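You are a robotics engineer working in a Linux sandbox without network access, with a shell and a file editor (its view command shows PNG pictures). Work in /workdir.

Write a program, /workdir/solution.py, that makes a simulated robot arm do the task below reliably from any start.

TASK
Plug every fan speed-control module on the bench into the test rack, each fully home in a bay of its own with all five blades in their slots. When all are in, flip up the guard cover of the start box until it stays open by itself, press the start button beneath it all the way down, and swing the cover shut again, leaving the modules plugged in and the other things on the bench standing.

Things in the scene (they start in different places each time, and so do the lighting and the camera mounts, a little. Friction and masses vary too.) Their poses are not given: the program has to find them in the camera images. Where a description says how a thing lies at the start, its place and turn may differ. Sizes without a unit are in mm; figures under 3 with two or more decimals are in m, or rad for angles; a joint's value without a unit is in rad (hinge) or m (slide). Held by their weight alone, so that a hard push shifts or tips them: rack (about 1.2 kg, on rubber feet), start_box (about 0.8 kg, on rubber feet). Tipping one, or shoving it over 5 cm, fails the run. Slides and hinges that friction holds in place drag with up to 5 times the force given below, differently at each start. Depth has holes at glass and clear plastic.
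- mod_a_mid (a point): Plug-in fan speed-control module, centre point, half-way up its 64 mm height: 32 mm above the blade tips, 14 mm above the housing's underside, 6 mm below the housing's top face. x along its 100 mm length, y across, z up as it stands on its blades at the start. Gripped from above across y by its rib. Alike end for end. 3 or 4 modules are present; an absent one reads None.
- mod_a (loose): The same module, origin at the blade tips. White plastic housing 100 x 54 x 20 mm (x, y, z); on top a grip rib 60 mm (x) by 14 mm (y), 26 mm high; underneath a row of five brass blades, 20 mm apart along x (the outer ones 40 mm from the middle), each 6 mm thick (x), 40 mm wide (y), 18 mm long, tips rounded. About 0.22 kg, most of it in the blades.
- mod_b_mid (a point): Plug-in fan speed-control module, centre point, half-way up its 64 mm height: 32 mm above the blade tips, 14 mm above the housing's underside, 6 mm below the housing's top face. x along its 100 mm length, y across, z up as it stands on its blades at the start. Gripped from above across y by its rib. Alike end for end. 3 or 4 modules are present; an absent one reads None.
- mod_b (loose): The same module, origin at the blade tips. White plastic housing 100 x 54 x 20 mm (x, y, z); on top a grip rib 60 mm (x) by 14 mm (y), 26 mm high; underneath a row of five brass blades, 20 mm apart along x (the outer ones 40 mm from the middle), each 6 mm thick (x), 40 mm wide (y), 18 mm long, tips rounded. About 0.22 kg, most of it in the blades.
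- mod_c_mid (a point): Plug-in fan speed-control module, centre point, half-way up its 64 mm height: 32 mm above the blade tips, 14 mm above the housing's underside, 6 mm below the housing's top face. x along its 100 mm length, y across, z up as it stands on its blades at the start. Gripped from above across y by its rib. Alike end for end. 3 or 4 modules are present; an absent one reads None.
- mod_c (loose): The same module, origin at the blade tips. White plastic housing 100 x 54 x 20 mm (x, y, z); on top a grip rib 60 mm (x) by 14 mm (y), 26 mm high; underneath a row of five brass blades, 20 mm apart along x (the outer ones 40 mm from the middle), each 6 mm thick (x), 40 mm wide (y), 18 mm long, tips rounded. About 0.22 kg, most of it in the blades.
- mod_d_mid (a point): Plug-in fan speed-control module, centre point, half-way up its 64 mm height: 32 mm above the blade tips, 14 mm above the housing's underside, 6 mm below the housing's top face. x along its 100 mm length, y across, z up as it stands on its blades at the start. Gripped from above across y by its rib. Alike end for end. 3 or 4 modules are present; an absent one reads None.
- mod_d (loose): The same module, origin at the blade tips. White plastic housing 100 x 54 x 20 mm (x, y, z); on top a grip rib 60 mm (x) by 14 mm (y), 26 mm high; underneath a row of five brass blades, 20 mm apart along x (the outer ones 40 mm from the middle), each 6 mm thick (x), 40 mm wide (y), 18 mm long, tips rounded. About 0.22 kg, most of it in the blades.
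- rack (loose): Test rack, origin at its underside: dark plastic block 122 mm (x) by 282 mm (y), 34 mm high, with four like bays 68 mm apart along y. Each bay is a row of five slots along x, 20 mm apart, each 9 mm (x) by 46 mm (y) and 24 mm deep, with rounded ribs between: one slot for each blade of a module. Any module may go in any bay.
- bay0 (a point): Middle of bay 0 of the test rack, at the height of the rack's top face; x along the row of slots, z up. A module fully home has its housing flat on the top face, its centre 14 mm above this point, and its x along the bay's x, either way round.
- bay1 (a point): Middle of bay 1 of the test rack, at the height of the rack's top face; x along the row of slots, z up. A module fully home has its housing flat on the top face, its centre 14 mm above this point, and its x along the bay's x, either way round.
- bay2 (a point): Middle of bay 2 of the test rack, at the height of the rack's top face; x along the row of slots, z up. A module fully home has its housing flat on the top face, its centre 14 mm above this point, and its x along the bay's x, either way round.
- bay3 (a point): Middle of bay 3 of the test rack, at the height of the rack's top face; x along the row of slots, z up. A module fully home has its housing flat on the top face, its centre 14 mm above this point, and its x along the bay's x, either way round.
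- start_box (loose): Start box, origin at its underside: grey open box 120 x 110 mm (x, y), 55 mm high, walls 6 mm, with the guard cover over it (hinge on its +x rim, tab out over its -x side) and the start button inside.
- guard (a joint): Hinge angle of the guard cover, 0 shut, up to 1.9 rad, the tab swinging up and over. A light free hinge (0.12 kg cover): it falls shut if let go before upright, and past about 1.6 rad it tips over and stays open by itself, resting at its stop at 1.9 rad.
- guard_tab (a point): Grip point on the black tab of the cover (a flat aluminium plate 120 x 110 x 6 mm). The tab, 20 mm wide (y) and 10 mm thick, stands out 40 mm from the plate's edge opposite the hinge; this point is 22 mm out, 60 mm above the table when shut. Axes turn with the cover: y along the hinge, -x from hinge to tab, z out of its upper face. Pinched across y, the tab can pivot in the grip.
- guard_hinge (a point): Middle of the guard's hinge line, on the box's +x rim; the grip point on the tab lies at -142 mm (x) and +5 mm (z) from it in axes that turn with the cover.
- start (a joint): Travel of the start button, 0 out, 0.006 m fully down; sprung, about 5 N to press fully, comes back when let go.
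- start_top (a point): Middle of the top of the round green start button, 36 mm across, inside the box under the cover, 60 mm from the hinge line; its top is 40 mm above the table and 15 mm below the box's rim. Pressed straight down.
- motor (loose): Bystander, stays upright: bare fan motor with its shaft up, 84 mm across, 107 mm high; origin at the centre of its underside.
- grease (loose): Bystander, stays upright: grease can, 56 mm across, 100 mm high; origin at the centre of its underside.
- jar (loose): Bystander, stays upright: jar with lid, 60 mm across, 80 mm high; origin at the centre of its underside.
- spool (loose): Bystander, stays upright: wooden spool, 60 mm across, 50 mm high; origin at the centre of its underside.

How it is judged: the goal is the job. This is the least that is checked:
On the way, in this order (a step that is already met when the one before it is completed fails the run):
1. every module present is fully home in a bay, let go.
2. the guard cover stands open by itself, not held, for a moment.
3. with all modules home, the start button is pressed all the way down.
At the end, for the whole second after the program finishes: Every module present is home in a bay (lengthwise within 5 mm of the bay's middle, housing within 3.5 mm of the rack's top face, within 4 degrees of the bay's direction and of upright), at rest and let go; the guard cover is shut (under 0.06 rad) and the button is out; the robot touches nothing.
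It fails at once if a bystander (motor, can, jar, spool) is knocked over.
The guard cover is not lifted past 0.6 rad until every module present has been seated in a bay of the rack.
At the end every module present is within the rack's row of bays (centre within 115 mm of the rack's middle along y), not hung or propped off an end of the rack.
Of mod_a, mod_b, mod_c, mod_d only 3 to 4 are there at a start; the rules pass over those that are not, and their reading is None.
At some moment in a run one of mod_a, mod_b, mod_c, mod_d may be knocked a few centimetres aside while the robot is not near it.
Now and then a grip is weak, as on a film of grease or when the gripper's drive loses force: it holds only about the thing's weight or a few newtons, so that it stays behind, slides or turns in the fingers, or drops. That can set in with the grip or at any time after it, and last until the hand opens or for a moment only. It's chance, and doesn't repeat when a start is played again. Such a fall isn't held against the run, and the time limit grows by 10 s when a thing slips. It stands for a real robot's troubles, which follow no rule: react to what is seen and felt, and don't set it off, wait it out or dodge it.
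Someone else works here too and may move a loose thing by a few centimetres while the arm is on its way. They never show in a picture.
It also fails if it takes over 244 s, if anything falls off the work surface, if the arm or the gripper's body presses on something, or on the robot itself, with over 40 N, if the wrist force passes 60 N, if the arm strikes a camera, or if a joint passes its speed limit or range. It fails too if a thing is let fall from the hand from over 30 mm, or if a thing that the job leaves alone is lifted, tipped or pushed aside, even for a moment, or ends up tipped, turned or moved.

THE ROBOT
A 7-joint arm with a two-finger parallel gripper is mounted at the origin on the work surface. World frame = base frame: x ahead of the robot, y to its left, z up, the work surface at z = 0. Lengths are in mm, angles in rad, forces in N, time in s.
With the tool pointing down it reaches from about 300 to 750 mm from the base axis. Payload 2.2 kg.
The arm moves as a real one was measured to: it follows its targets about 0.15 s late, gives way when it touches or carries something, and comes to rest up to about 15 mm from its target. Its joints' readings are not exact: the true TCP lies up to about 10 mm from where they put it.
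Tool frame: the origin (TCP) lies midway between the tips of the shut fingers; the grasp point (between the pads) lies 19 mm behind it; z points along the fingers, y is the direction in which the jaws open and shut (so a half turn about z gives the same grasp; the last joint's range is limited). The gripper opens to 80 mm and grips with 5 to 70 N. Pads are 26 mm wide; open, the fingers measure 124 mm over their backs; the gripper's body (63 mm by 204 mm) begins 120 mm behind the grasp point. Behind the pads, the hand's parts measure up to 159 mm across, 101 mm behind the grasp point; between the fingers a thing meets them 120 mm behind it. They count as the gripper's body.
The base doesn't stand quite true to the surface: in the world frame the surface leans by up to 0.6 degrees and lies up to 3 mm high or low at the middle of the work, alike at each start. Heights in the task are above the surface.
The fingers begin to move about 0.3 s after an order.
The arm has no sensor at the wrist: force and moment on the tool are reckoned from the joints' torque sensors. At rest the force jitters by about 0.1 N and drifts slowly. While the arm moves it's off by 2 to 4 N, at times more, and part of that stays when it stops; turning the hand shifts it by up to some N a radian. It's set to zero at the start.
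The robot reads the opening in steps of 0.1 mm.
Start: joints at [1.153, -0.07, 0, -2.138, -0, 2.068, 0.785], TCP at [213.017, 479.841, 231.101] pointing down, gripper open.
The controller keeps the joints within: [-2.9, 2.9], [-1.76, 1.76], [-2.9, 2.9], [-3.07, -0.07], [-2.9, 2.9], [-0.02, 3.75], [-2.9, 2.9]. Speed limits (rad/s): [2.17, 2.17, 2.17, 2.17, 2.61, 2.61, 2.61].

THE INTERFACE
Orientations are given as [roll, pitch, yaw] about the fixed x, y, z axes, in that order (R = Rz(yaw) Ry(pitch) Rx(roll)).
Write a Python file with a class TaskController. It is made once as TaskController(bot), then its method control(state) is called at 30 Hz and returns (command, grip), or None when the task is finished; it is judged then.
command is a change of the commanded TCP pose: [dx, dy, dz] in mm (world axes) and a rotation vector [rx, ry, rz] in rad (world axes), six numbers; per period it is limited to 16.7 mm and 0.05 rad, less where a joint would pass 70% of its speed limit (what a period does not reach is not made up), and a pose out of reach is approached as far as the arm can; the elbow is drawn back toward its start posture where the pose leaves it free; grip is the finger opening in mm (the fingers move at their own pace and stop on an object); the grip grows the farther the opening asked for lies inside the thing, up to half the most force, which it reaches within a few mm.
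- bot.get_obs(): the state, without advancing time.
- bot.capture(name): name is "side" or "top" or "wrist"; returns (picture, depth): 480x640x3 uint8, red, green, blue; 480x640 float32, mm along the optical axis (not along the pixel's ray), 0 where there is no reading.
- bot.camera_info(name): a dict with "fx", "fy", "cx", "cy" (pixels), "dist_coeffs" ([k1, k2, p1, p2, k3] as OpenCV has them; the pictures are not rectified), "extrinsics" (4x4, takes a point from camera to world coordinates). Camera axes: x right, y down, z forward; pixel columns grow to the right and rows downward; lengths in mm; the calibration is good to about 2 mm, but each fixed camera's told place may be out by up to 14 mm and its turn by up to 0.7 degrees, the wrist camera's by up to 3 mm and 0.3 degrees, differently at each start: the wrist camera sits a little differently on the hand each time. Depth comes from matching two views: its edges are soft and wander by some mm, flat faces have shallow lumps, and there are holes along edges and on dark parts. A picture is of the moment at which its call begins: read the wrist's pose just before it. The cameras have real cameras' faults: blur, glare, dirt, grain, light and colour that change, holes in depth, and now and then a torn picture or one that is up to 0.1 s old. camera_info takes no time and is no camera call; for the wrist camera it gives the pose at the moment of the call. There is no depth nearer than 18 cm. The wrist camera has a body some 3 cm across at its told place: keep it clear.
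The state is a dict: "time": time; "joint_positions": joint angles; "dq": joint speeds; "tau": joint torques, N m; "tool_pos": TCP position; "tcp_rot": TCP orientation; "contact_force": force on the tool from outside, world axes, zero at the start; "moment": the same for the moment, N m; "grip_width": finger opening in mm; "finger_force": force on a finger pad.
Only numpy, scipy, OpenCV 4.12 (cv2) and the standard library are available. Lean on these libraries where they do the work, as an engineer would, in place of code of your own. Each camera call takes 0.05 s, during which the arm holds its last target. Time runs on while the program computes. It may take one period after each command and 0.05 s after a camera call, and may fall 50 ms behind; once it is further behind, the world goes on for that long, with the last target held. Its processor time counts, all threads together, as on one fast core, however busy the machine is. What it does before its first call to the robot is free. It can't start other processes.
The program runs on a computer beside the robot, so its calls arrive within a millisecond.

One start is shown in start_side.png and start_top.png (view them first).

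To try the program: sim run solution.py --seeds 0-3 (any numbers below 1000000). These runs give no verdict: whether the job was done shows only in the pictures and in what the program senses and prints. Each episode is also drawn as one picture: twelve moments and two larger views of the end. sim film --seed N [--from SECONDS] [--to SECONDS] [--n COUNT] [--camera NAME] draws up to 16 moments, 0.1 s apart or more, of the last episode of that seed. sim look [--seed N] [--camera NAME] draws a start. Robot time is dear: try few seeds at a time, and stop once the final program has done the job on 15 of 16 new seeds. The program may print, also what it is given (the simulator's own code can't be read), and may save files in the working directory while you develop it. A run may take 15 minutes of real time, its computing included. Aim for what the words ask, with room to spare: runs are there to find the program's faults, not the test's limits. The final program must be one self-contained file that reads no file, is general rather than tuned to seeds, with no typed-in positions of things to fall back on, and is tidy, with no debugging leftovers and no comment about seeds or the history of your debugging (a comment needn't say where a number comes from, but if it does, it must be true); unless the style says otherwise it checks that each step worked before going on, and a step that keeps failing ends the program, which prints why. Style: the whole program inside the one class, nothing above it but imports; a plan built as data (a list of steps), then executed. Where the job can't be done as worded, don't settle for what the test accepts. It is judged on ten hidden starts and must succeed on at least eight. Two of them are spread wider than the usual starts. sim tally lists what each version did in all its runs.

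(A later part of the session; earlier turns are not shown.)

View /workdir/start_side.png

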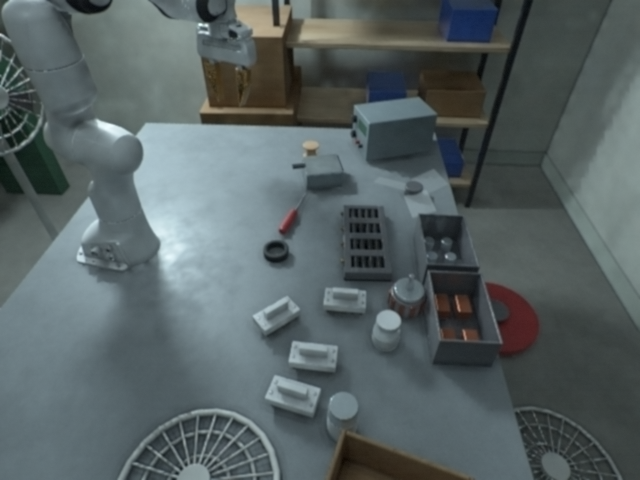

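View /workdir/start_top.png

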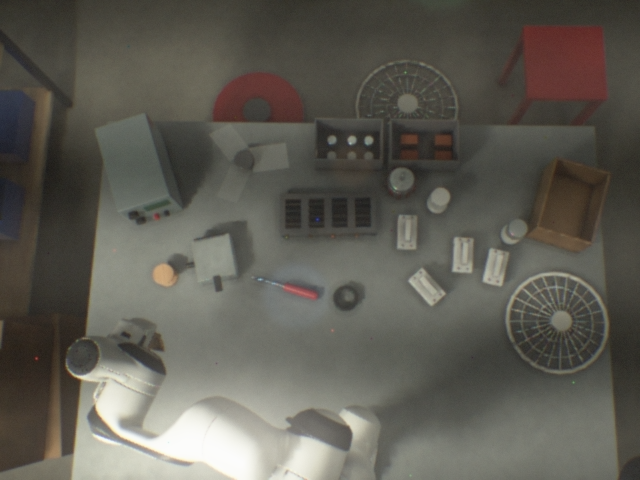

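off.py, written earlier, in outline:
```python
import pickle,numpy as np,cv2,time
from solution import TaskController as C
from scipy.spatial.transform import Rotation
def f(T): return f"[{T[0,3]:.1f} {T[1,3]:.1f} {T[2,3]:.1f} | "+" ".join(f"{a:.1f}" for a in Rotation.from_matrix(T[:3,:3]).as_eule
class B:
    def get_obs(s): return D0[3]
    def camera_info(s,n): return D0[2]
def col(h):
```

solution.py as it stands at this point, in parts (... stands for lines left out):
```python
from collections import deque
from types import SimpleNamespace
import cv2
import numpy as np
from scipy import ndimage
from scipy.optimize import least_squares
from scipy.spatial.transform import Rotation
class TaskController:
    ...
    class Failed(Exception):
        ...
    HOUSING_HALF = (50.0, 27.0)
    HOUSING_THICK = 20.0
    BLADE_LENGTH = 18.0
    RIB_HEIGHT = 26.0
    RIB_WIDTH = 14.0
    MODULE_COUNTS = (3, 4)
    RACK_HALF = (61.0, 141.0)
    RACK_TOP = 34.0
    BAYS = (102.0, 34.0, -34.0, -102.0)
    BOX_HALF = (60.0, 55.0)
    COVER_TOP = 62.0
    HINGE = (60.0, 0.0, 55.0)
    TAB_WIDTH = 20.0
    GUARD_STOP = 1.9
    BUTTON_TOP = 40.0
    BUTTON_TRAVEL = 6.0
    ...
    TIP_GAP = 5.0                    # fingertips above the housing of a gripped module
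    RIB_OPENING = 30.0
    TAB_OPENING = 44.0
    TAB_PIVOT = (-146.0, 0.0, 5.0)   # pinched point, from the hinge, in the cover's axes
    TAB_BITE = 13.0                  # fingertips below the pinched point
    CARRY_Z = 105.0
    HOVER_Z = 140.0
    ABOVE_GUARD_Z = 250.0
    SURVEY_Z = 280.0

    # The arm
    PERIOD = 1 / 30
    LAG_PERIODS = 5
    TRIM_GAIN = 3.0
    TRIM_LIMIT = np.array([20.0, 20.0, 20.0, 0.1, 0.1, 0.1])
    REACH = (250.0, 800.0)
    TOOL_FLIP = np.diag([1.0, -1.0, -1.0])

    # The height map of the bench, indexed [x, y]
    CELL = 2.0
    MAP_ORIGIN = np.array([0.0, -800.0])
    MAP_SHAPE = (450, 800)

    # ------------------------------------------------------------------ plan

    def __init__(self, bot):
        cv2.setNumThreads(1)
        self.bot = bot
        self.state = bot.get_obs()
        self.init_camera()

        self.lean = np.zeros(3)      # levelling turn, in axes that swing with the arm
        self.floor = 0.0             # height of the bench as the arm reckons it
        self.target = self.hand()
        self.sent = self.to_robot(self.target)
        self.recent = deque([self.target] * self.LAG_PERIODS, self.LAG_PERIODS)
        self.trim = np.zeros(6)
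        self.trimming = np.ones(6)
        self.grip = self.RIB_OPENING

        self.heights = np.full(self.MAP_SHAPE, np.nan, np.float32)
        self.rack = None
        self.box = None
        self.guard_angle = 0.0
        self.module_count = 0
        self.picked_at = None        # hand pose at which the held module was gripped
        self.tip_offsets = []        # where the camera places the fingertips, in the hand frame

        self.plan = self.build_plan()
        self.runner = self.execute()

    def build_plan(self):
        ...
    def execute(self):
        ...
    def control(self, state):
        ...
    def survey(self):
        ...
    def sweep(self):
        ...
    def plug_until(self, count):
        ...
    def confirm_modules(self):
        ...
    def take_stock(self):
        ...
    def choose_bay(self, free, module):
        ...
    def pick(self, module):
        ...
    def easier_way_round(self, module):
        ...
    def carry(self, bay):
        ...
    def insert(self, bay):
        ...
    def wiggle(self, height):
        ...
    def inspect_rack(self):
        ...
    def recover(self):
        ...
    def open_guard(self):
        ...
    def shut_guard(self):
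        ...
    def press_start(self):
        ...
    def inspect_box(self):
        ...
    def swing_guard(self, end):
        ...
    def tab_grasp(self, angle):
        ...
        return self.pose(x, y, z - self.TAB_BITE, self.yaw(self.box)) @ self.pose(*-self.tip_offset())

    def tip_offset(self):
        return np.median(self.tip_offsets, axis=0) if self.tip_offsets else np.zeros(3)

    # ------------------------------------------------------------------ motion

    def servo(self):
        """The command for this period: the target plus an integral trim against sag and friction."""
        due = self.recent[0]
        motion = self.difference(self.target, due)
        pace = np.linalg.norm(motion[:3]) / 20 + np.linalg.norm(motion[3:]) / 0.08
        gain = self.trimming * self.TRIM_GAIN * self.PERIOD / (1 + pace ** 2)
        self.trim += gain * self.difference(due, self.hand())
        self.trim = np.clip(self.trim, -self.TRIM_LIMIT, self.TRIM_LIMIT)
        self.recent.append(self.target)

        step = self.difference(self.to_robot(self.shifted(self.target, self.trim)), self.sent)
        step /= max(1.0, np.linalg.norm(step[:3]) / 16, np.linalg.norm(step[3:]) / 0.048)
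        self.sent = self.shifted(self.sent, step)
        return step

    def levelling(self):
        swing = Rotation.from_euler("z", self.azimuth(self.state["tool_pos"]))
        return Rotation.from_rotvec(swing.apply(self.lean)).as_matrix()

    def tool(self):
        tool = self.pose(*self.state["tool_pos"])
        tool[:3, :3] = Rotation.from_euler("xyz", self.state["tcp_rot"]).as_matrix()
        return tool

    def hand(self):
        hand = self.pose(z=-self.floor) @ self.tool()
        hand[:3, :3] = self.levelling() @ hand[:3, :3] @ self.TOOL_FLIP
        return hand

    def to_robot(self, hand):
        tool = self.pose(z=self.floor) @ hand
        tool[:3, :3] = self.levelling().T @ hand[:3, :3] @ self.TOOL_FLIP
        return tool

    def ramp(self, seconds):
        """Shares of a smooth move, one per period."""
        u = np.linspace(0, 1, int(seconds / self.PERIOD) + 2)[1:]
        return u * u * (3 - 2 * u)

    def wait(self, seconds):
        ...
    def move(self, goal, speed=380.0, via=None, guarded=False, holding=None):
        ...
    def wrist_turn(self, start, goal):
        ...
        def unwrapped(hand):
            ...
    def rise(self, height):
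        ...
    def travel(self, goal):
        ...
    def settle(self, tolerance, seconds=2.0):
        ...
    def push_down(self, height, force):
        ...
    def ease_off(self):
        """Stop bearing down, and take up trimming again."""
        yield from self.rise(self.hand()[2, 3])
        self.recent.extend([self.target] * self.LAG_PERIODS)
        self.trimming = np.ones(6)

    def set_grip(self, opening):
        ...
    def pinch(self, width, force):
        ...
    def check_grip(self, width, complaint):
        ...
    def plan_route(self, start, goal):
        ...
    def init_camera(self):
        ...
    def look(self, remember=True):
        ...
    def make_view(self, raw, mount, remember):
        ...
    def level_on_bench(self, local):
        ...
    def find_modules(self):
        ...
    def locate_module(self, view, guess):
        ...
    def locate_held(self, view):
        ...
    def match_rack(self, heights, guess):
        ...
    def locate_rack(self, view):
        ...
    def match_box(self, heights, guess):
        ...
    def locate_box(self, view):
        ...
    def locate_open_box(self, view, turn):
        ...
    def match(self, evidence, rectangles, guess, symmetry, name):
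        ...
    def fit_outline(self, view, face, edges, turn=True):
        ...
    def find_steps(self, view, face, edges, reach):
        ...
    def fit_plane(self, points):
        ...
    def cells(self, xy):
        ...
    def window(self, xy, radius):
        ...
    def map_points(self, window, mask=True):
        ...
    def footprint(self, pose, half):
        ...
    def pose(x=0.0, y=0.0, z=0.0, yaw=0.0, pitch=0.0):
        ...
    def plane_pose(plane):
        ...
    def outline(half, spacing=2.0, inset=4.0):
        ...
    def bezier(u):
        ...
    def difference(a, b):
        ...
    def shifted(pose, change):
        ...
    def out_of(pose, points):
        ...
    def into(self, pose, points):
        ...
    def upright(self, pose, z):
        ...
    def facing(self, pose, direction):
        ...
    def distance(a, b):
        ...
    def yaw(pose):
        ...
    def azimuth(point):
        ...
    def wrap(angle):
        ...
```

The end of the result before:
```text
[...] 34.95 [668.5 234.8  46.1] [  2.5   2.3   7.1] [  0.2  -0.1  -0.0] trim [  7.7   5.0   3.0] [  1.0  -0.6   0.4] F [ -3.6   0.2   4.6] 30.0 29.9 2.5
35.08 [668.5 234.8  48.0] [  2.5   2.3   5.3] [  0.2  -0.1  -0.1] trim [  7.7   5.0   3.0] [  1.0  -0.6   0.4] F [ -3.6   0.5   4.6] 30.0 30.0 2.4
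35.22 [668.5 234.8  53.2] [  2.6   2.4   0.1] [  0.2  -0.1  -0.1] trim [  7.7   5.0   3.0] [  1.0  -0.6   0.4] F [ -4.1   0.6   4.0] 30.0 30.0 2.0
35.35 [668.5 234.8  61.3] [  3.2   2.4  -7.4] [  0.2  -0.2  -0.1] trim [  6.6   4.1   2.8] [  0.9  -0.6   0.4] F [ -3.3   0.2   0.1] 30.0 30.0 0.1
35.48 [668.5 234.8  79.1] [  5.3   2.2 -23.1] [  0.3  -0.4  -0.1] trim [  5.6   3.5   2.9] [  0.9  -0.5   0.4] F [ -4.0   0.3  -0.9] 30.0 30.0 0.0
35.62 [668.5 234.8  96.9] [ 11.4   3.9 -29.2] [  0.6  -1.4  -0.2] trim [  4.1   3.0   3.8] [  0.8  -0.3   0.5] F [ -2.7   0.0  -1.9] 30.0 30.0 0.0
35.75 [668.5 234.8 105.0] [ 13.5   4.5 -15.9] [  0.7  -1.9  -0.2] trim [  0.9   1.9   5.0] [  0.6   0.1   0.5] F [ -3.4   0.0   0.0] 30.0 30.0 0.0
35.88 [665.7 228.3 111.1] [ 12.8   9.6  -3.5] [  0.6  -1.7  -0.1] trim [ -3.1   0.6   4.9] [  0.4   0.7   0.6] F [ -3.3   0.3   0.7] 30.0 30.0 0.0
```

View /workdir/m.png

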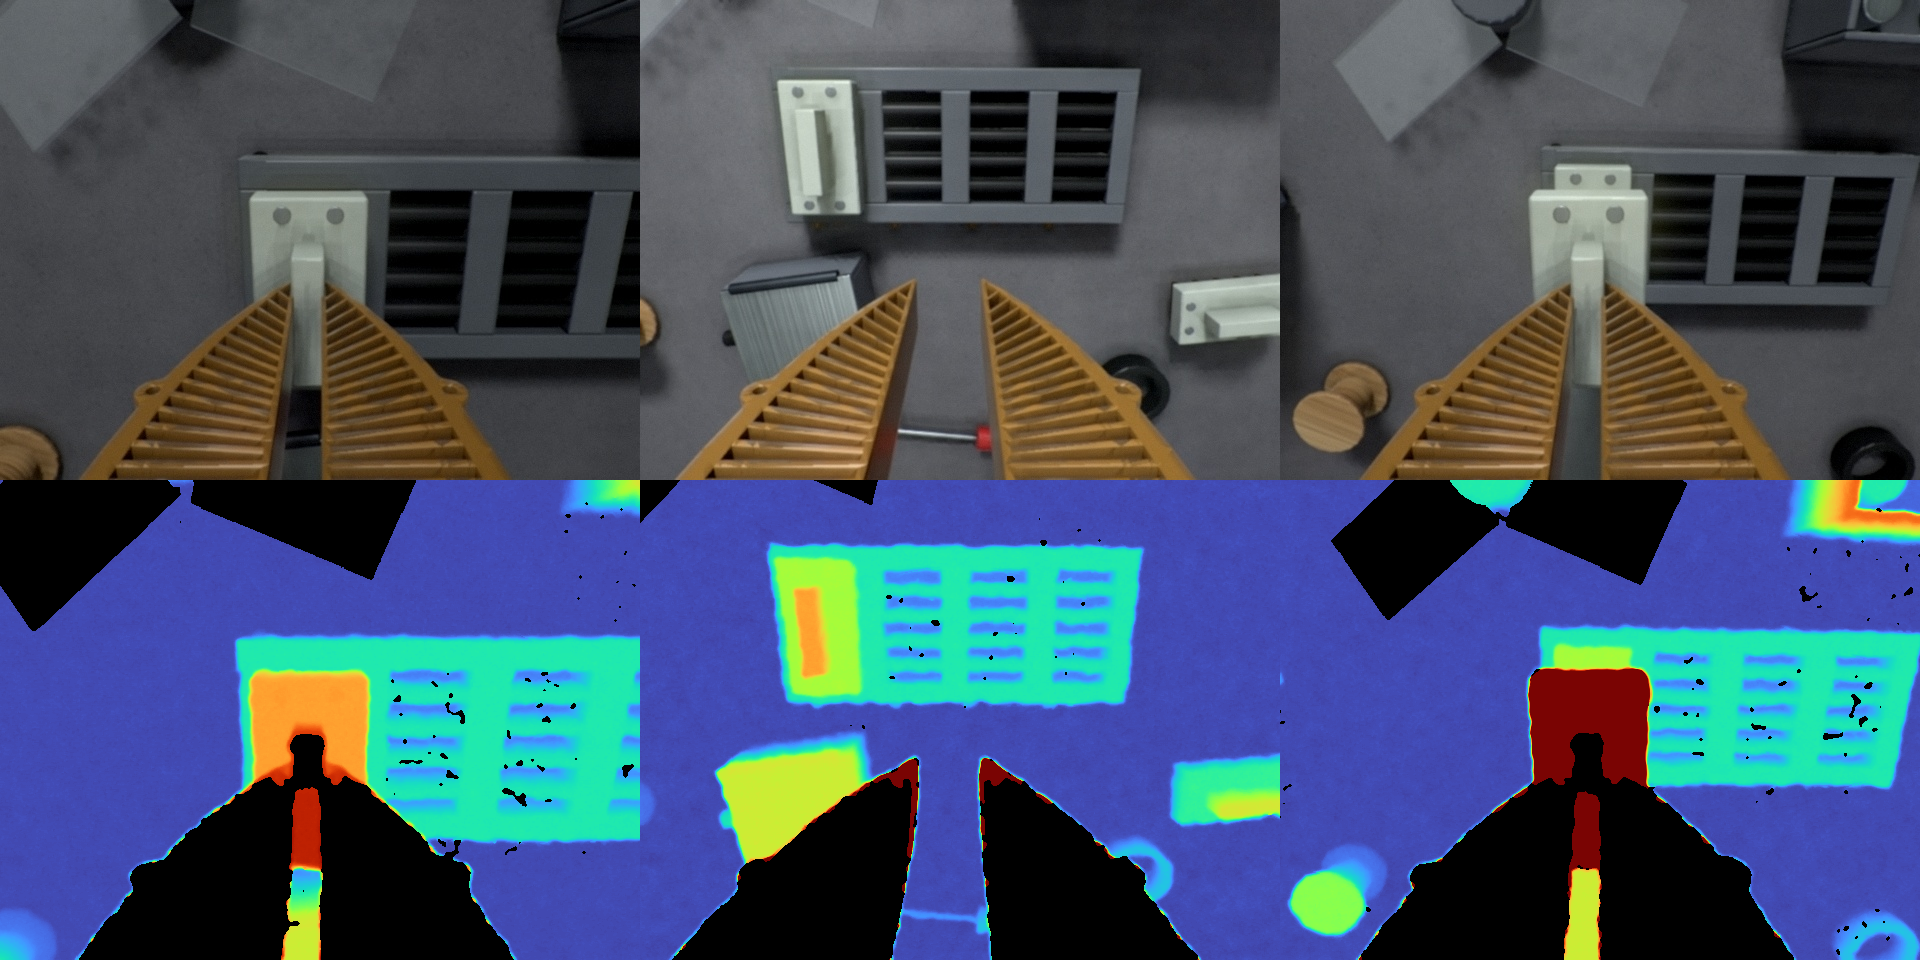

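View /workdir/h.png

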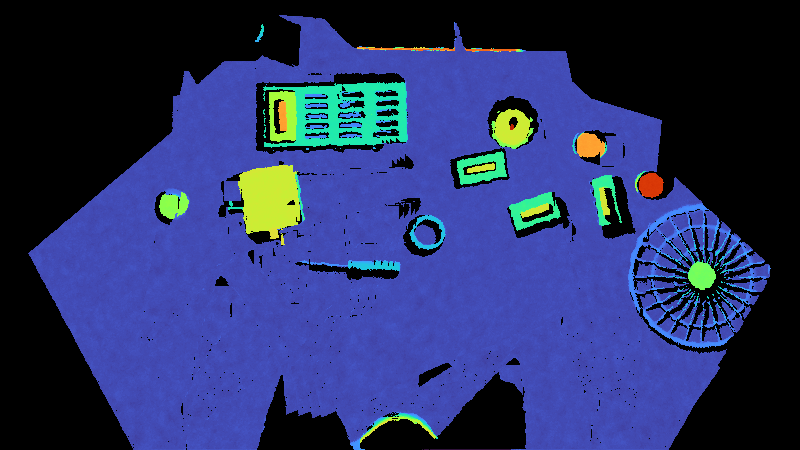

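```bash
cd /workdir; cat > c.py <<'E'
from off import *
import glob
from scipy.optimize import least_squares
V,L,T,H=pickle.load(open(glob.glob('d/r669*')[0],'rb')); c=C(B())
for k in (12,13,18):
    v=replay(c,V[k]); r=c.match_rack(v.heights,c.rack); print(f(r))
    e=c.outline(c.RACK_HALF); 
    for reach in (12,5):
        fo,o=c.find_steps(v,r,e,reach); print(np.abs(e[fo,2:]).sum(0),np.percentile(o,[10,50,90]))
def fk(q):
    T=np.eye(4); Z=[];O=[]
    for a,d,al,t in zip([0,0,0,82.5,-82.5,0,88],[333,0,316,0,384,0,0],np.array([0,-1,1,1,-1,1,1])*np.pi/2,q):
        ca,sa,ct,st=np.cos(al),np.sin(al),np.cos(t),np.sin(t)
        T=T@np.array([[ct,-st,0,a],[st*ca,ct*ca,-sa,-d*sa],[st*sa,ct*sa,ca,d*ca],[0,0,0,1]]); Z.append(T[:3,2]);O.append(T[:3,3])
    return T,np.array(Z),np.array(O)
for k in (0,500,1500): T,Z,O=fk(L[k][0]['joint_positions']); print(c.into(T,L[k][0]['tool_pos']))
J=[];E=[];dq=[];t=[];ok=[]
for i in range(1,len(L)):
    st,_,h,_,g=L[i]; _,tg,_,tr,_=L[i-1]
    _,Z,O=fk(st['joint_positions']); J.append(np.vstack([np.cross(Z,st['tool_pos']-O).T/1000,Z.T]))
    E.append(C.difference(C.shifted(tg,tr),h)*[1e-3,1e-3,1e-3,1,1,1]); dq.append(st['dq']); t.append(st['time']); ok.append(st['finger_force']==0)
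J,E,dq,t,ok=map(np.array,(J,E,dq,t,ok)); ddq=np.gradient(dq,t,axis=0)
eq=np.einsum('nij,nj->ni',np.linalg.pinv(J),E)
np.set_printoptions(precision=4)
for j in range(7):
    m=ok&(abs(dq[:,j])>0.015); A=np.c_[np.sign(dq[m,j]),dq[m,j],ddq[m,j],np.ones(m.sum())]; x=np.linalg.lstsq(A,eq[m,j],rcond=None)[0]
    s=ok&(abs(dq[:,j])<0.003)
    print(j+1,m.sum(),x,np.std(A@x-eq[m,j]).round(4),np.percentile(eq[s,j],[2,98]))
q=np.array([l[0]['joint_positions'] for l in L]); print(q.min(0),q.max(0))
im=np.full((800,1600,3),255,np.uint8)
for j in range(7):
    ox,oy=200+400*(j%4),200+400*(j//4); cv2.line(im,(ox-190,oy),(ox+190,oy),(0,0,0));cv2.line(im,(ox,oy-190),(ox,oy+190),(0,0,0))
    for a,b in zip(dq[ok,j],eq[ok,j]):
        if abs(a)<.19 and abs(b)<.063: cv2.circle(im,(int(ox+a*1000),int(oy-b*3000)),1,(200,0,0))
cv2.imwrite('m.png',im)
E
python3 c.py
```

View /workdir/m.png

```text
[671.0 143.0 34.0 | 0.0 0.0 1.6]
[176.  43.] [-7.7 -1.6  2.2]
[175.   0.] [-2.13 -1.5   2.9 ]
[671.0 117.0 34.0 | 0.0 0.0 1.5]
[267.   0.] [-2.9 -0.2  3.1]
[266.   0.] [-2.8  -0.25  2.9 ]
[671.0 109.0 34.0 | 0.0 0.0 1.5]
[228.   0.] [-2.71 -1.46  2.29]
[228.   0.] [-2.92 -1.67  2.3 ]
[ -0.   -0.  312.3]
[ -0.   -0.  312.3]
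[ -0.   -0.  312.3]
1 981 [-0.0017  0.114   0.008  -0.0028] 0.0068 [-0.0109  0.0242]
2 1103 [ 0.0125  0.1641  0.0204 -0.0055] 0.0122 [-0.0295  0.0173]
3 921 [-0.0017  0.1262  0.0067 -0.0002] 0.0082 [-0.0214  0.0118]
4 1040 [ 0.013   0.1905  0.0145 -0.0052] 0.0139 [-0.0302  0.0257]
5 487 [0.0185 0.1245 0.0004 0.0065] 0.0071 [-0.0157  0.032 ]
6 884 [ 0.0219  0.1557  0.0135 -0.0001] 0.0128 [-0.0474  0.0383]
7 710 [0.023  0.1897 0.0114 0.0022] 0.0137 [-0.0307  0.0451]
[-0.6084 -0.652  -0.3516 -2.5181 -0.1834  1.9098  0.5683] [ 1.153   0.6457  0.3323 -1.4629  0.0511  2.5512  2.1356]
```

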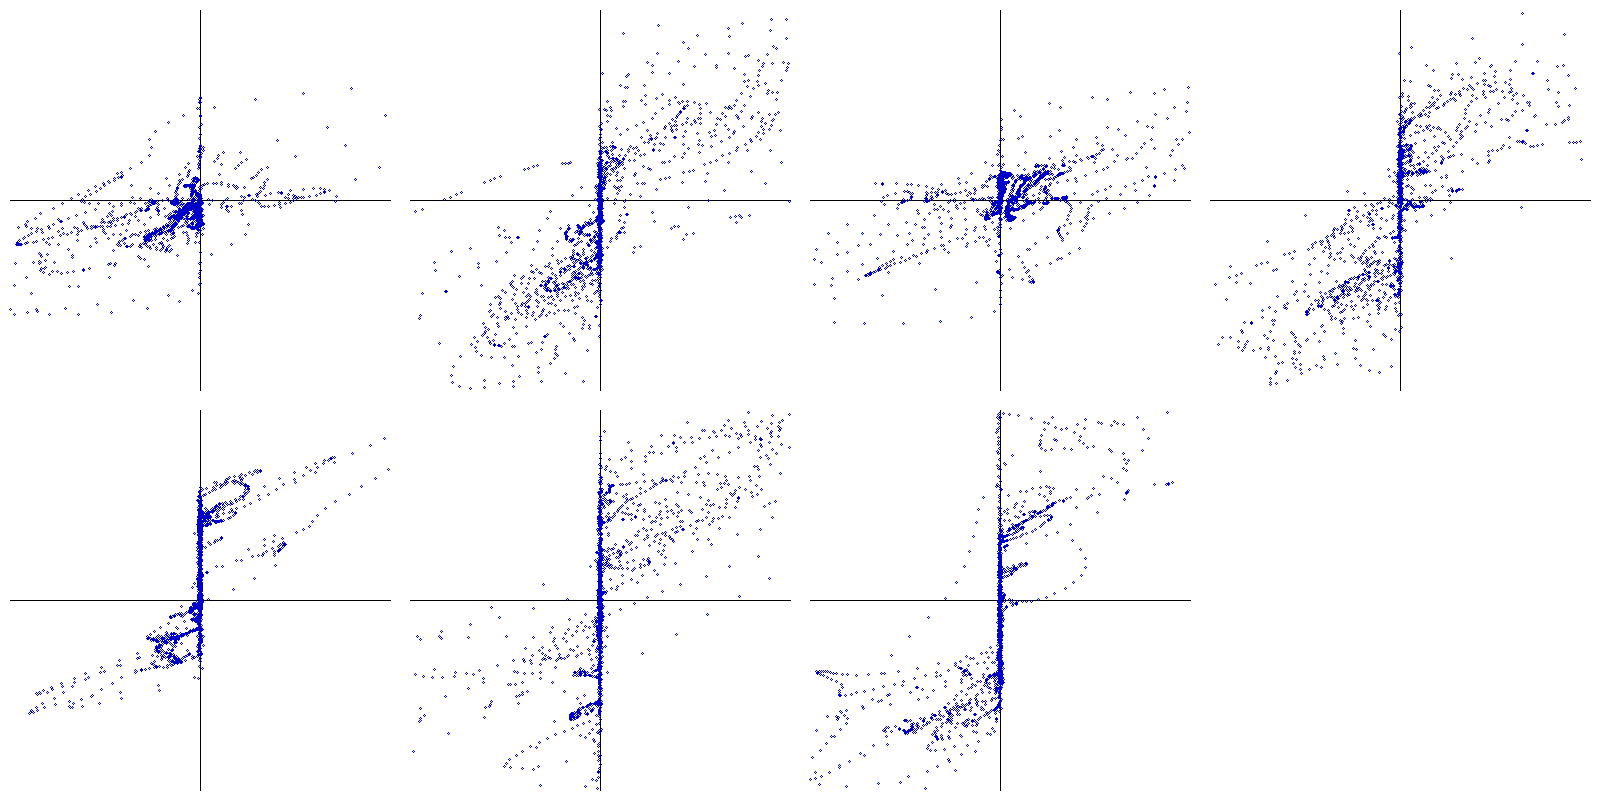

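```bash
cd /workdir; cat >> c.py <<'E'
print('----')
fl=np.array([fk(l[0]['joint_positions'])[0]@[0,0,107,1] for l in L[1:]])[:,:3]; tp=np.array([l[0]['tool_pos'] for l in L[1:]]); r=(fl-tp)/1000
Ef=E.copy(); Ef[:,:3]+=np.cross(E[:,3:],r); Jf=J.copy(); Jf[:,:3]+=np.cross(J[:,3:],r[:,:,None],axis=1)
Kq=np.array([40,30,50,25,35,25,10.]); vf=np.einsum('nij,nj->ni',Jf,dq)
tl=np.einsum('nij,ni->nj',Jf[:,:3],Ef[:,:3]); ta=np.einsum('nij,ni->nj',Jf[:,3:],Ef[:,3:]); dl=np.einsum('nij,ni->nj',Jf[:,:3],vf[:,:3]); da=np.einsum('nij,ni->nj',Jf[:,3:],vf[:,3:])
im[:]=255
slow=ok&(abs(dq).max(1)<.35)
for kl,ka in ((400,15),(750,15)):
  for j in range(7):
    m=slow&(abs(dq[:,j])>0.008); y=kl*tl[:,j]+ka*ta[:,j]+Kq[j]*eq[:,j]
    A=np.c_[np.sign(dq[:,j]),np.ones(len(y)),dq[:,j],dl[:,j],da[:,j],ddq]; x=np.linalg.lstsq(A[m],y[m],rcond=None)[0]
    print(kl,j+1,x[:5],np.std((A@x-y)[m]).round(3))
    if kl==750:
      ox,oy=200+400*(j%4),200+400*(j//4); cv2.line(im,(ox-190,oy),(ox+190,oy),(0,0,0))
      for a,b in zip(dq[slow,j],(y-A[:,2:]@x[2:])[slow]):
        if abs(a)<.19 and abs(b)<2.3: cv2.circle(im,(int(ox+a*1000),int(oy-b*80)),1,(200,0,0))
cv2.imwrite('m.png',im)
E
python3 c.py | sed -n '/----/,$p'
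```

View /workdir/m.png

```text
----
400 1 [ 0.2148 -0.2749  0.4005 49.4531  5.1931] 0.546
400 2 [ 1.0515 -0.6202  7.6647 31.6725 -1.5741] 0.511
400 3 [-0.0447 -0.0687  1.9842 47.7867  6.0032] 0.467
400 4 [ 0.6293  0.2548  6.6191 37.6351  1.935 ] 0.288
400 5 [ 0.8886  0.3841 -0.8316 31.4992  1.8047] 0.265
400 6 [ 0.9109  0.0134  2.0804 -3.8484  4.0555] 0.17
400 7 [0.4954 0.056  1.4944 0.     3.1735] 0.073
750 1 [ 0.3773 -0.3981 -0.8186 92.6856  6.1518] 0.878
750 2 [ 1.5583 -0.9462  7.4968 76.6662 -4.5529] 0.86
750 3 [-0.0881 -0.2099  2.4726 90.9452  6.5293] 0.706
750 4 [ 0.9226  0.4871  7.1303 83.8718  0.4173] 0.499
750 5 [ 0.8855  0.3759 -0.9084 74.0439  1.5892] 0.274
750 6 [ 0.8835  0.0727  4.1953 95.7655  1.5434] 0.163
750 7 [0.4954 0.056  1.4944 0.     3.1735] 0.073
```

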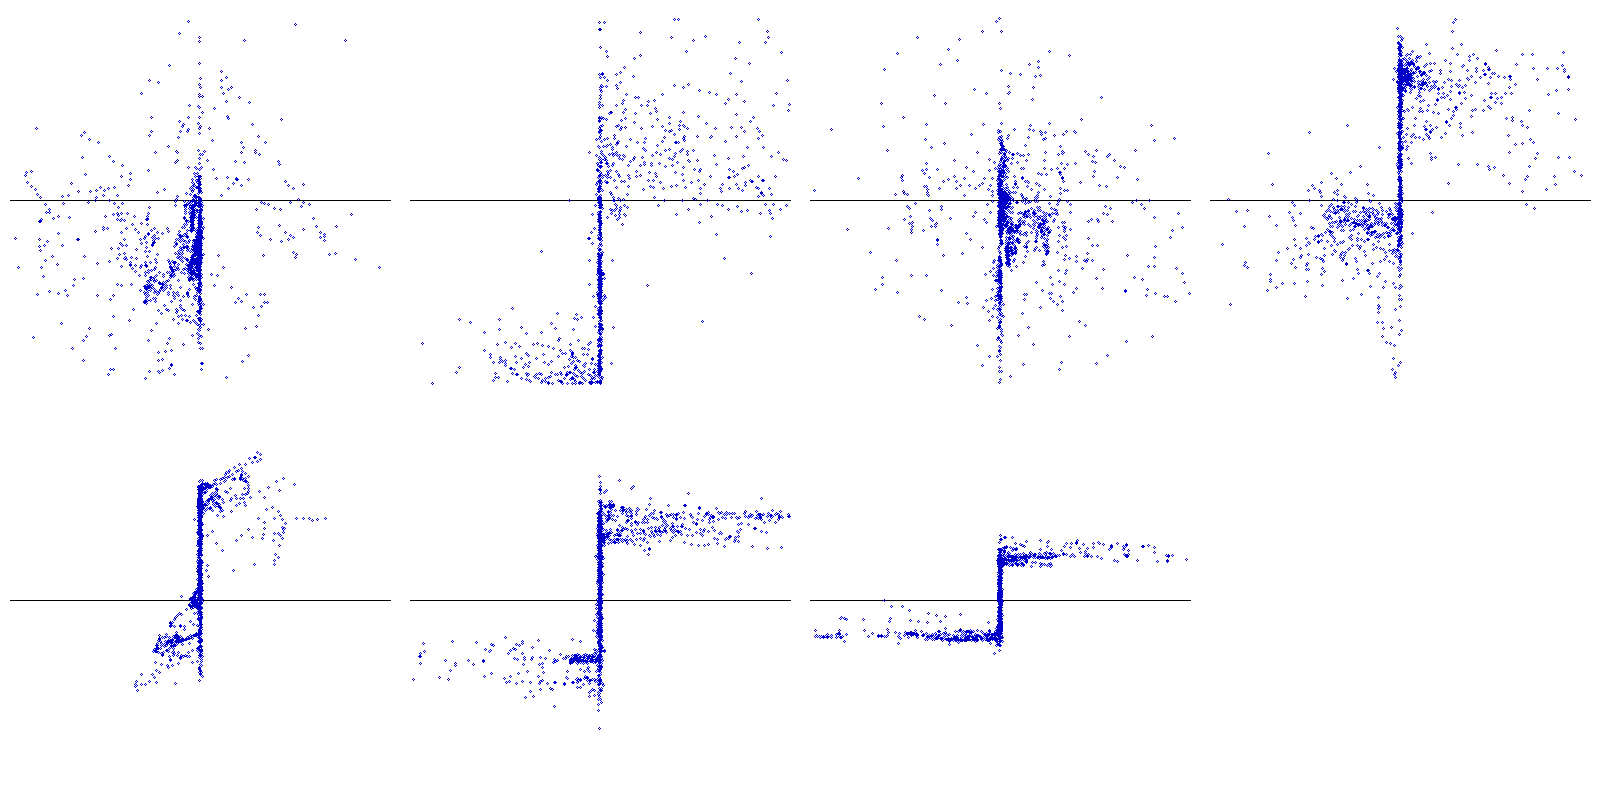

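```bash
cd /workdir; python3 - <<'E'
s=open('solution.py').read()
s=s.replace('''    TRIM_GAIN = 3.0
''','''    TRIM_GAIN = 2.0
    SLACK_GAIN = 300.0
''')
s=s.replace('''    TOOL_FLIP = np.diag([1.0, -1.0, -1.0])
''','''    TOOL_FLIP = np.diag([1.0, -1.0, -1.0])
    LINKS = ((0, 333, 0), (0, 0, -1), (0, 316, 1), (82.5, 0, 1),       # length, offset, and
             (-82.5, 384, -1), (0, 0, 1), (88, 107, 1))                # twist in quarter turns
    JOINT_STIFFNESS = np.diag([40.0, 30.0, 50.0, 25.0, 35.0, 25.0, 10.0])      # N m / rad
    FLANGE_STIFFNESS = np.diag([750e-6] * 3 + [15.0] * 3)                      # N m / mm^2, N m / rad
    JOINT_FRICTION = np.array([0.5, 1.0, 0.5, 0.8, 0.7, 0.7, 0.42])            # N m
''')
s=s.replace('''        self.trimming = np.ones(6)
        self.grip''','''        self.slack = np.zeros(7)     # share of each joint's friction that is being made up for
        self.tracking = True
        self.grip''')
a=s.index('    def servo'); b=s.index('    def levelling')
s=s[:a]+'''    def servo(self):
        """This period's command: the target, a lead against joint friction and a trim against sag."""
        at_tcp, at_flange = self.jacobians()
        if self.tracking:
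            to_joints = np.linalg.pinv(at_tcp)
            motion = self.difference(self.target, self.recent[0])
            pace = np.linalg.norm(motion[:3]) / 10 + np.linalg.norm(motion[3:]) / 0.04
            error = self.difference(self.recent[-self.LAG_PERIODS], self.hand()) * self.PERIOD / (1 + pace ** 2)
            self.trim = np.clip(self.trim + self.TRIM_GAIN * error, -self.TRIM_LIMIT, self.TRIM_LIMIT)
            advance = self.difference(self.target, self.recent[-1])
            self.slack = np.clip(self.slack + to_joints @ (advance / 0.002 + self.SLACK_GAIN * error), -1, 1)
        self.recent.append(self.target)

        stiffness = self.JOINT_STIFFNESS + at_flange.T @ self.FLANGE_STIFFNESS @ at_flange
        lead = at_tcp @ np.linalg.solve(stiffness, self.JOINT_FRICTION * self.slack)
        step = self.difference(self.to_robot(self.shifted(self.target, lead + self.trim)), self.sent)
        step /= max(1.0, np.linalg.norm(step[:3]) / 16, np.linalg.norm(step[3:]) / 0.048)
        self.sent = self.shifted(self.sent, step)
        return step

    def jacobians(self):
        """Geometric Jacobians of the TCP and of the flange."""
        frame, axes, origins = np.eye(4), [], []
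        for (length, offset, twist), angle in zip(self.LINKS, self.state["joint_positions"]):
            link = np.eye(4)
            link[:3, :3] = Rotation.from_euler("XZ", [twist * np.pi / 2, angle]).as_matrix()
            link[:3, 3] = link[:3, 2] * offset + [length, 0, 0]
            frame = frame @ link
            axes.append(frame[:3, 2])
            origins.append(frame[:3, 3])
        return [np.hstack([np.cross(axes, point - np.array(origins)), axes]).T
                for point in (self.state["tool_pos"], origins[-1])]

'''+s[b:]
s=s.replace("deque([self.target] * self.LAG_PERIODS, self.LAG_PERIODS)","deque([self.target] * 2 * self.LAG_PERIODS, 2 * self.LAG_PERIODS)")
open('solution.py','w').write(s)
E
cat > arm.py <<'E'
from off import *
import glob,sys
from collections import deque
def fk(q):
    T=np.eye(4); Z=[];O=[]
    for a,d,al,t in zip([0,0,0,82.5,-82.5,0,88],[333,0,316,0,384,0,107],np.array([0,-1,1,1,-1,1,1])*np.pi/2,q):
        ca,sa,ct,st=np.cos(al),np.sin(al),np.cos(t),np.sin(t)
        T=T@np.array([[ct,-st,0,a],[st*ca,ct*ca,-sa,-d*sa],[st*sa,ct*sa,ca,d*ca],[0,0,0,1]]); Z.append(T[:3,2]);O.append(T[:3,3])
    return T@TT,np.array(Z),np.array(O)
TT=C.pose(z=205.3,yaw=-np.pi/4)
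jac=lambda Z,O,p:np.vstack([np.cross(Z,p-O).T/1000,Z.T])
class Arm:
    def __init__(s,q,f=(.9,1.3,.8,.92,.88,.85,.5)): s.q=q.copy(); s.v=np.zeros(7); s.qc=q.copy(); s.T=fk(q)[0]; s.buf=deque([q.copy()]*13,13); s.f=np.array(f); s.q0=D0[3]['joint_positions']
    def get_obs(s): T=fk(s.q)[0]; return dict(time=0,joint_positions=s.q.copy(),dq=s.v.copy(),tool_pos=T[:3,3],tcp_rot=Rotation.from_matrix(T[:3,:3]).as_euler('xyz'),contact_force=np.zeros(3))
    camera_info=B.camera_info
    def step(s,d):
        s.T=C.shifted(s.T,d)
        for k in range(2):
            T,Z,O=fk(s.qc); J=jac(Z,O,T[:3,3]); P=np.linalg.pinv(J); s.qc=s.qc+P@(C.difference(s.T,T)*[1e-3,1e-3,1e-3,1,1,1])+(k==0)*.02*(np.eye(7)-P@J)@((s.q0-s.qc)*[0,0,1,0,0,0,0])
        T,Z,O=fk(s.q); J=jac(Z,O,O[-1]); K=np.diag([40,30,50,25,35,25,10.])+J.T@np.diag([750]*3+[15]*3)@J; D=np.diag([4,6,5,5,3,2,1.])+J.T@np.diag([37]*3+[2]*3)@J
        M=np.diag([.2,.2,.2,.2,.1,.1,.1])
        for m,p,n in((6,O[2],3),(3,O[4],5),(2.5,O[6],7)): j=jac(Z,O,p)[:3]; j[:,n:]=0; M+=m*j.T@j
        h=1/240; A=M+h*D
        for _ in range(8):
            s.buf.append(s.qc); b=M@s.v+h*(K@(s.buf[0]-s.q)+np.array([0,.6,0,-.3,0,0,0])); v=s.v
            for _ in range(4):
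                for j in range(7): r=b[j]-A[j]@v+A[j,j]*v[j]; v[j]=np.sign(r)*max(0,abs(r)-h*s.f[j])/A[j,j]
            s.q=s.q+h*v
def trial(kw):
    a=Arm(D0[3]['joint_positions']); c=C(a); c.__dict__.update(kw); rng=np.random.default_rng(0); R=[]; n=[0]
    def watch(g):
        m=0
        for _ in g: m=max(m,c.distance(c.target,c.hand())); yield
        return m
    def run():
        for k in range(8):
            az=rng.uniform(-.7,.5); g=c.pose(yaw=az)@c.pose(rng.uniform(420,700),0,43,yaw=rng.uniform(-1,1))
            yield from c.travel(c.upright(g,140)@c.pose(-40)); yield from c.wait(.5)
            yield from c.move(g@c.pose(z=75)); yield from c.move(g@c.pose(z=32),speed=90)
            t=n[0]; m0=yield from watch(c.settle(2.)); t1=n[0]-t; yield from c.wait(.3)
            m1=yield from watch(c.move(g@c.pose(*rng.normal(size=2)*.7),speed=60)); t=n[0]; yield from c.settle(.8); t2=n[0]-t
            m2=yield from watch(c.wait(1.)); m3=yield from watch(c.move(g@c.pose(z=62),speed=120))
            R.append([m0,t1/30,m1,t2/30,m2,m3])
    c.runner=run()
    while (r:=c.control(a.get_obs())) is not None: a.step(r[0]); n[0]+=1
    return f"{kw} {np.mean(R,0)} {np.max(R,0)}"
if __name__=='__main__':
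    V,L,T,H=pickle.load(open(glob.glob('d/r669*')[0],'rb')); i0=next(i for i,l in enumerate(L) if l[0]['time']>42.4)
    c=C(B()); v=V[16]; c.lean=v['lean']; c.floor=v['floor']; a=Arm(L[i0][0]['joint_positions'])
    for i in range(i0,i0+150):
        st,tg,h,tr,g=L[i]; c.state=st
        if i%10==0: print(st['tool_pos']-tg[:3,3],a.get_obs()['tool_pos']-tg[:3,3])
        a.step(C.difference(c.to_robot(C.shifted(tg,tr)),a.T))
    from multiprocessing import Pool
    for r in Pool(4).map(trial,[dict(JOINT_FRICTION=0,TRIM_GAIN=3)]+[dict(TRIM_GAIN=t,SLACK_GAIN=s) for t in(1,2,3) for s in (0,300,1000)]): print(r)
E
OMP_NUM_THREADS=1 python3 arm.py
```

```text
[-4.04 15.83 14.11] [-3.02 14.27 13.3 ]
[-10.71   7.33  12.6 ] [-9.54  1.69 10.82]
[-2.61 -1.94 29.32] [-1.   -1.18 25.58]
[ 0.34 -1.03 -2.22] [ 2.56 -1.36 -1.79]
[ 5.69 -1.91  2.35] [ 7.69 -1.99  3.67]
[ 6.72 -1.23  4.93] [ 7.98 -1.38  5.47]
[2.45 0.16 4.04] [3.44 0.17 4.8 ]
[0.46 1.03 4.8 ] [1.04 1.21 5.51]
[-0.5   1.37 10.68] [ 0.38  1.66 11.38]
[-7.63  2.89 20.14] [-7.98  3.58 18.69]
[-6.19  1.77  5.12] [-3.89  1.53  4.23]
[0.4  0.26 1.82] [2.15 0.17 2.84]
[ 1.92 -0.39  2.8 ] [ 3.5  -0.07  3.67]
[ 2.29 -0.58  3.33] [ 3.94 -0.25  4.41]
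[ 2.9  -0.65  4.48] [ 4.41 -0.32  5.35]
{'JOINT_FRICTION': 0, 'TRIM_GAIN': 3} [4.52 0.51 3.61 1.18 1.35 7.64] [ 7.07  0.87  5.22  2.    2.23 12.98]
{'TRIM_GAIN': 1, 'SLACK_GAIN': 0} [2.01 1.3  2.64 2.   0.91 6.01] [2.97 2.   4.13 2.   1.5  8.73]
{'TRIM_GAIN': 1, 'SLACK_GAIN': 300} [1.84 0.49 2.04 0.51 0.56 5.08] [2.45 0.93 2.71 1.9  0.69 5.84]
{'TRIM_GAIN': 1, 'SLACK_GAIN': 1000} [1.92 0.35 2.02 0.25 0.63 4.83] [2.28 0.63 2.6  0.53 1.3  5.71]
{'TRIM_GAIN': 2, 'SLACK_GAIN': 0} [2.46 0.5  3.19 0.73 0.66 6.21] [3.33 2.   8.54 1.17 1.02 8.84]
{'TRIM_GAIN': 2, 'SLACK_GAIN': 300} [2.49 0.33 2.38 0.55 0.62 5.32] [3.33 1.1  4.39 1.13 0.86 6.58]
{'TRIM_GAIN': 2, 'SLACK_GAIN': 1000} [2.2  0.23 2.2  0.4  0.8  5.08] [2.99 0.5  3.02 1.2  1.96 5.93]
{'TRIM_GAIN': 3, 'SLACK_GAIN': 0} [2.88 0.48 3.49 0.87 0.64 6.13] [3.73 1.43 8.78 1.23 0.97 7.65]
{'TRIM_GAIN': 3, 'SLACK_GAIN': 300} [2.69 0.35 2.35 0.68 0.62 4.85] [3.53 0.97 4.46 1.03 0.9  6.68]
{'TRIM_GAIN': 3, 'SLACK_GAIN': 1000} [2.44 0.28 2.22 0.46 0.76 4.38] [3.35 0.83 3.41 0.97 1.49 5.69]
```

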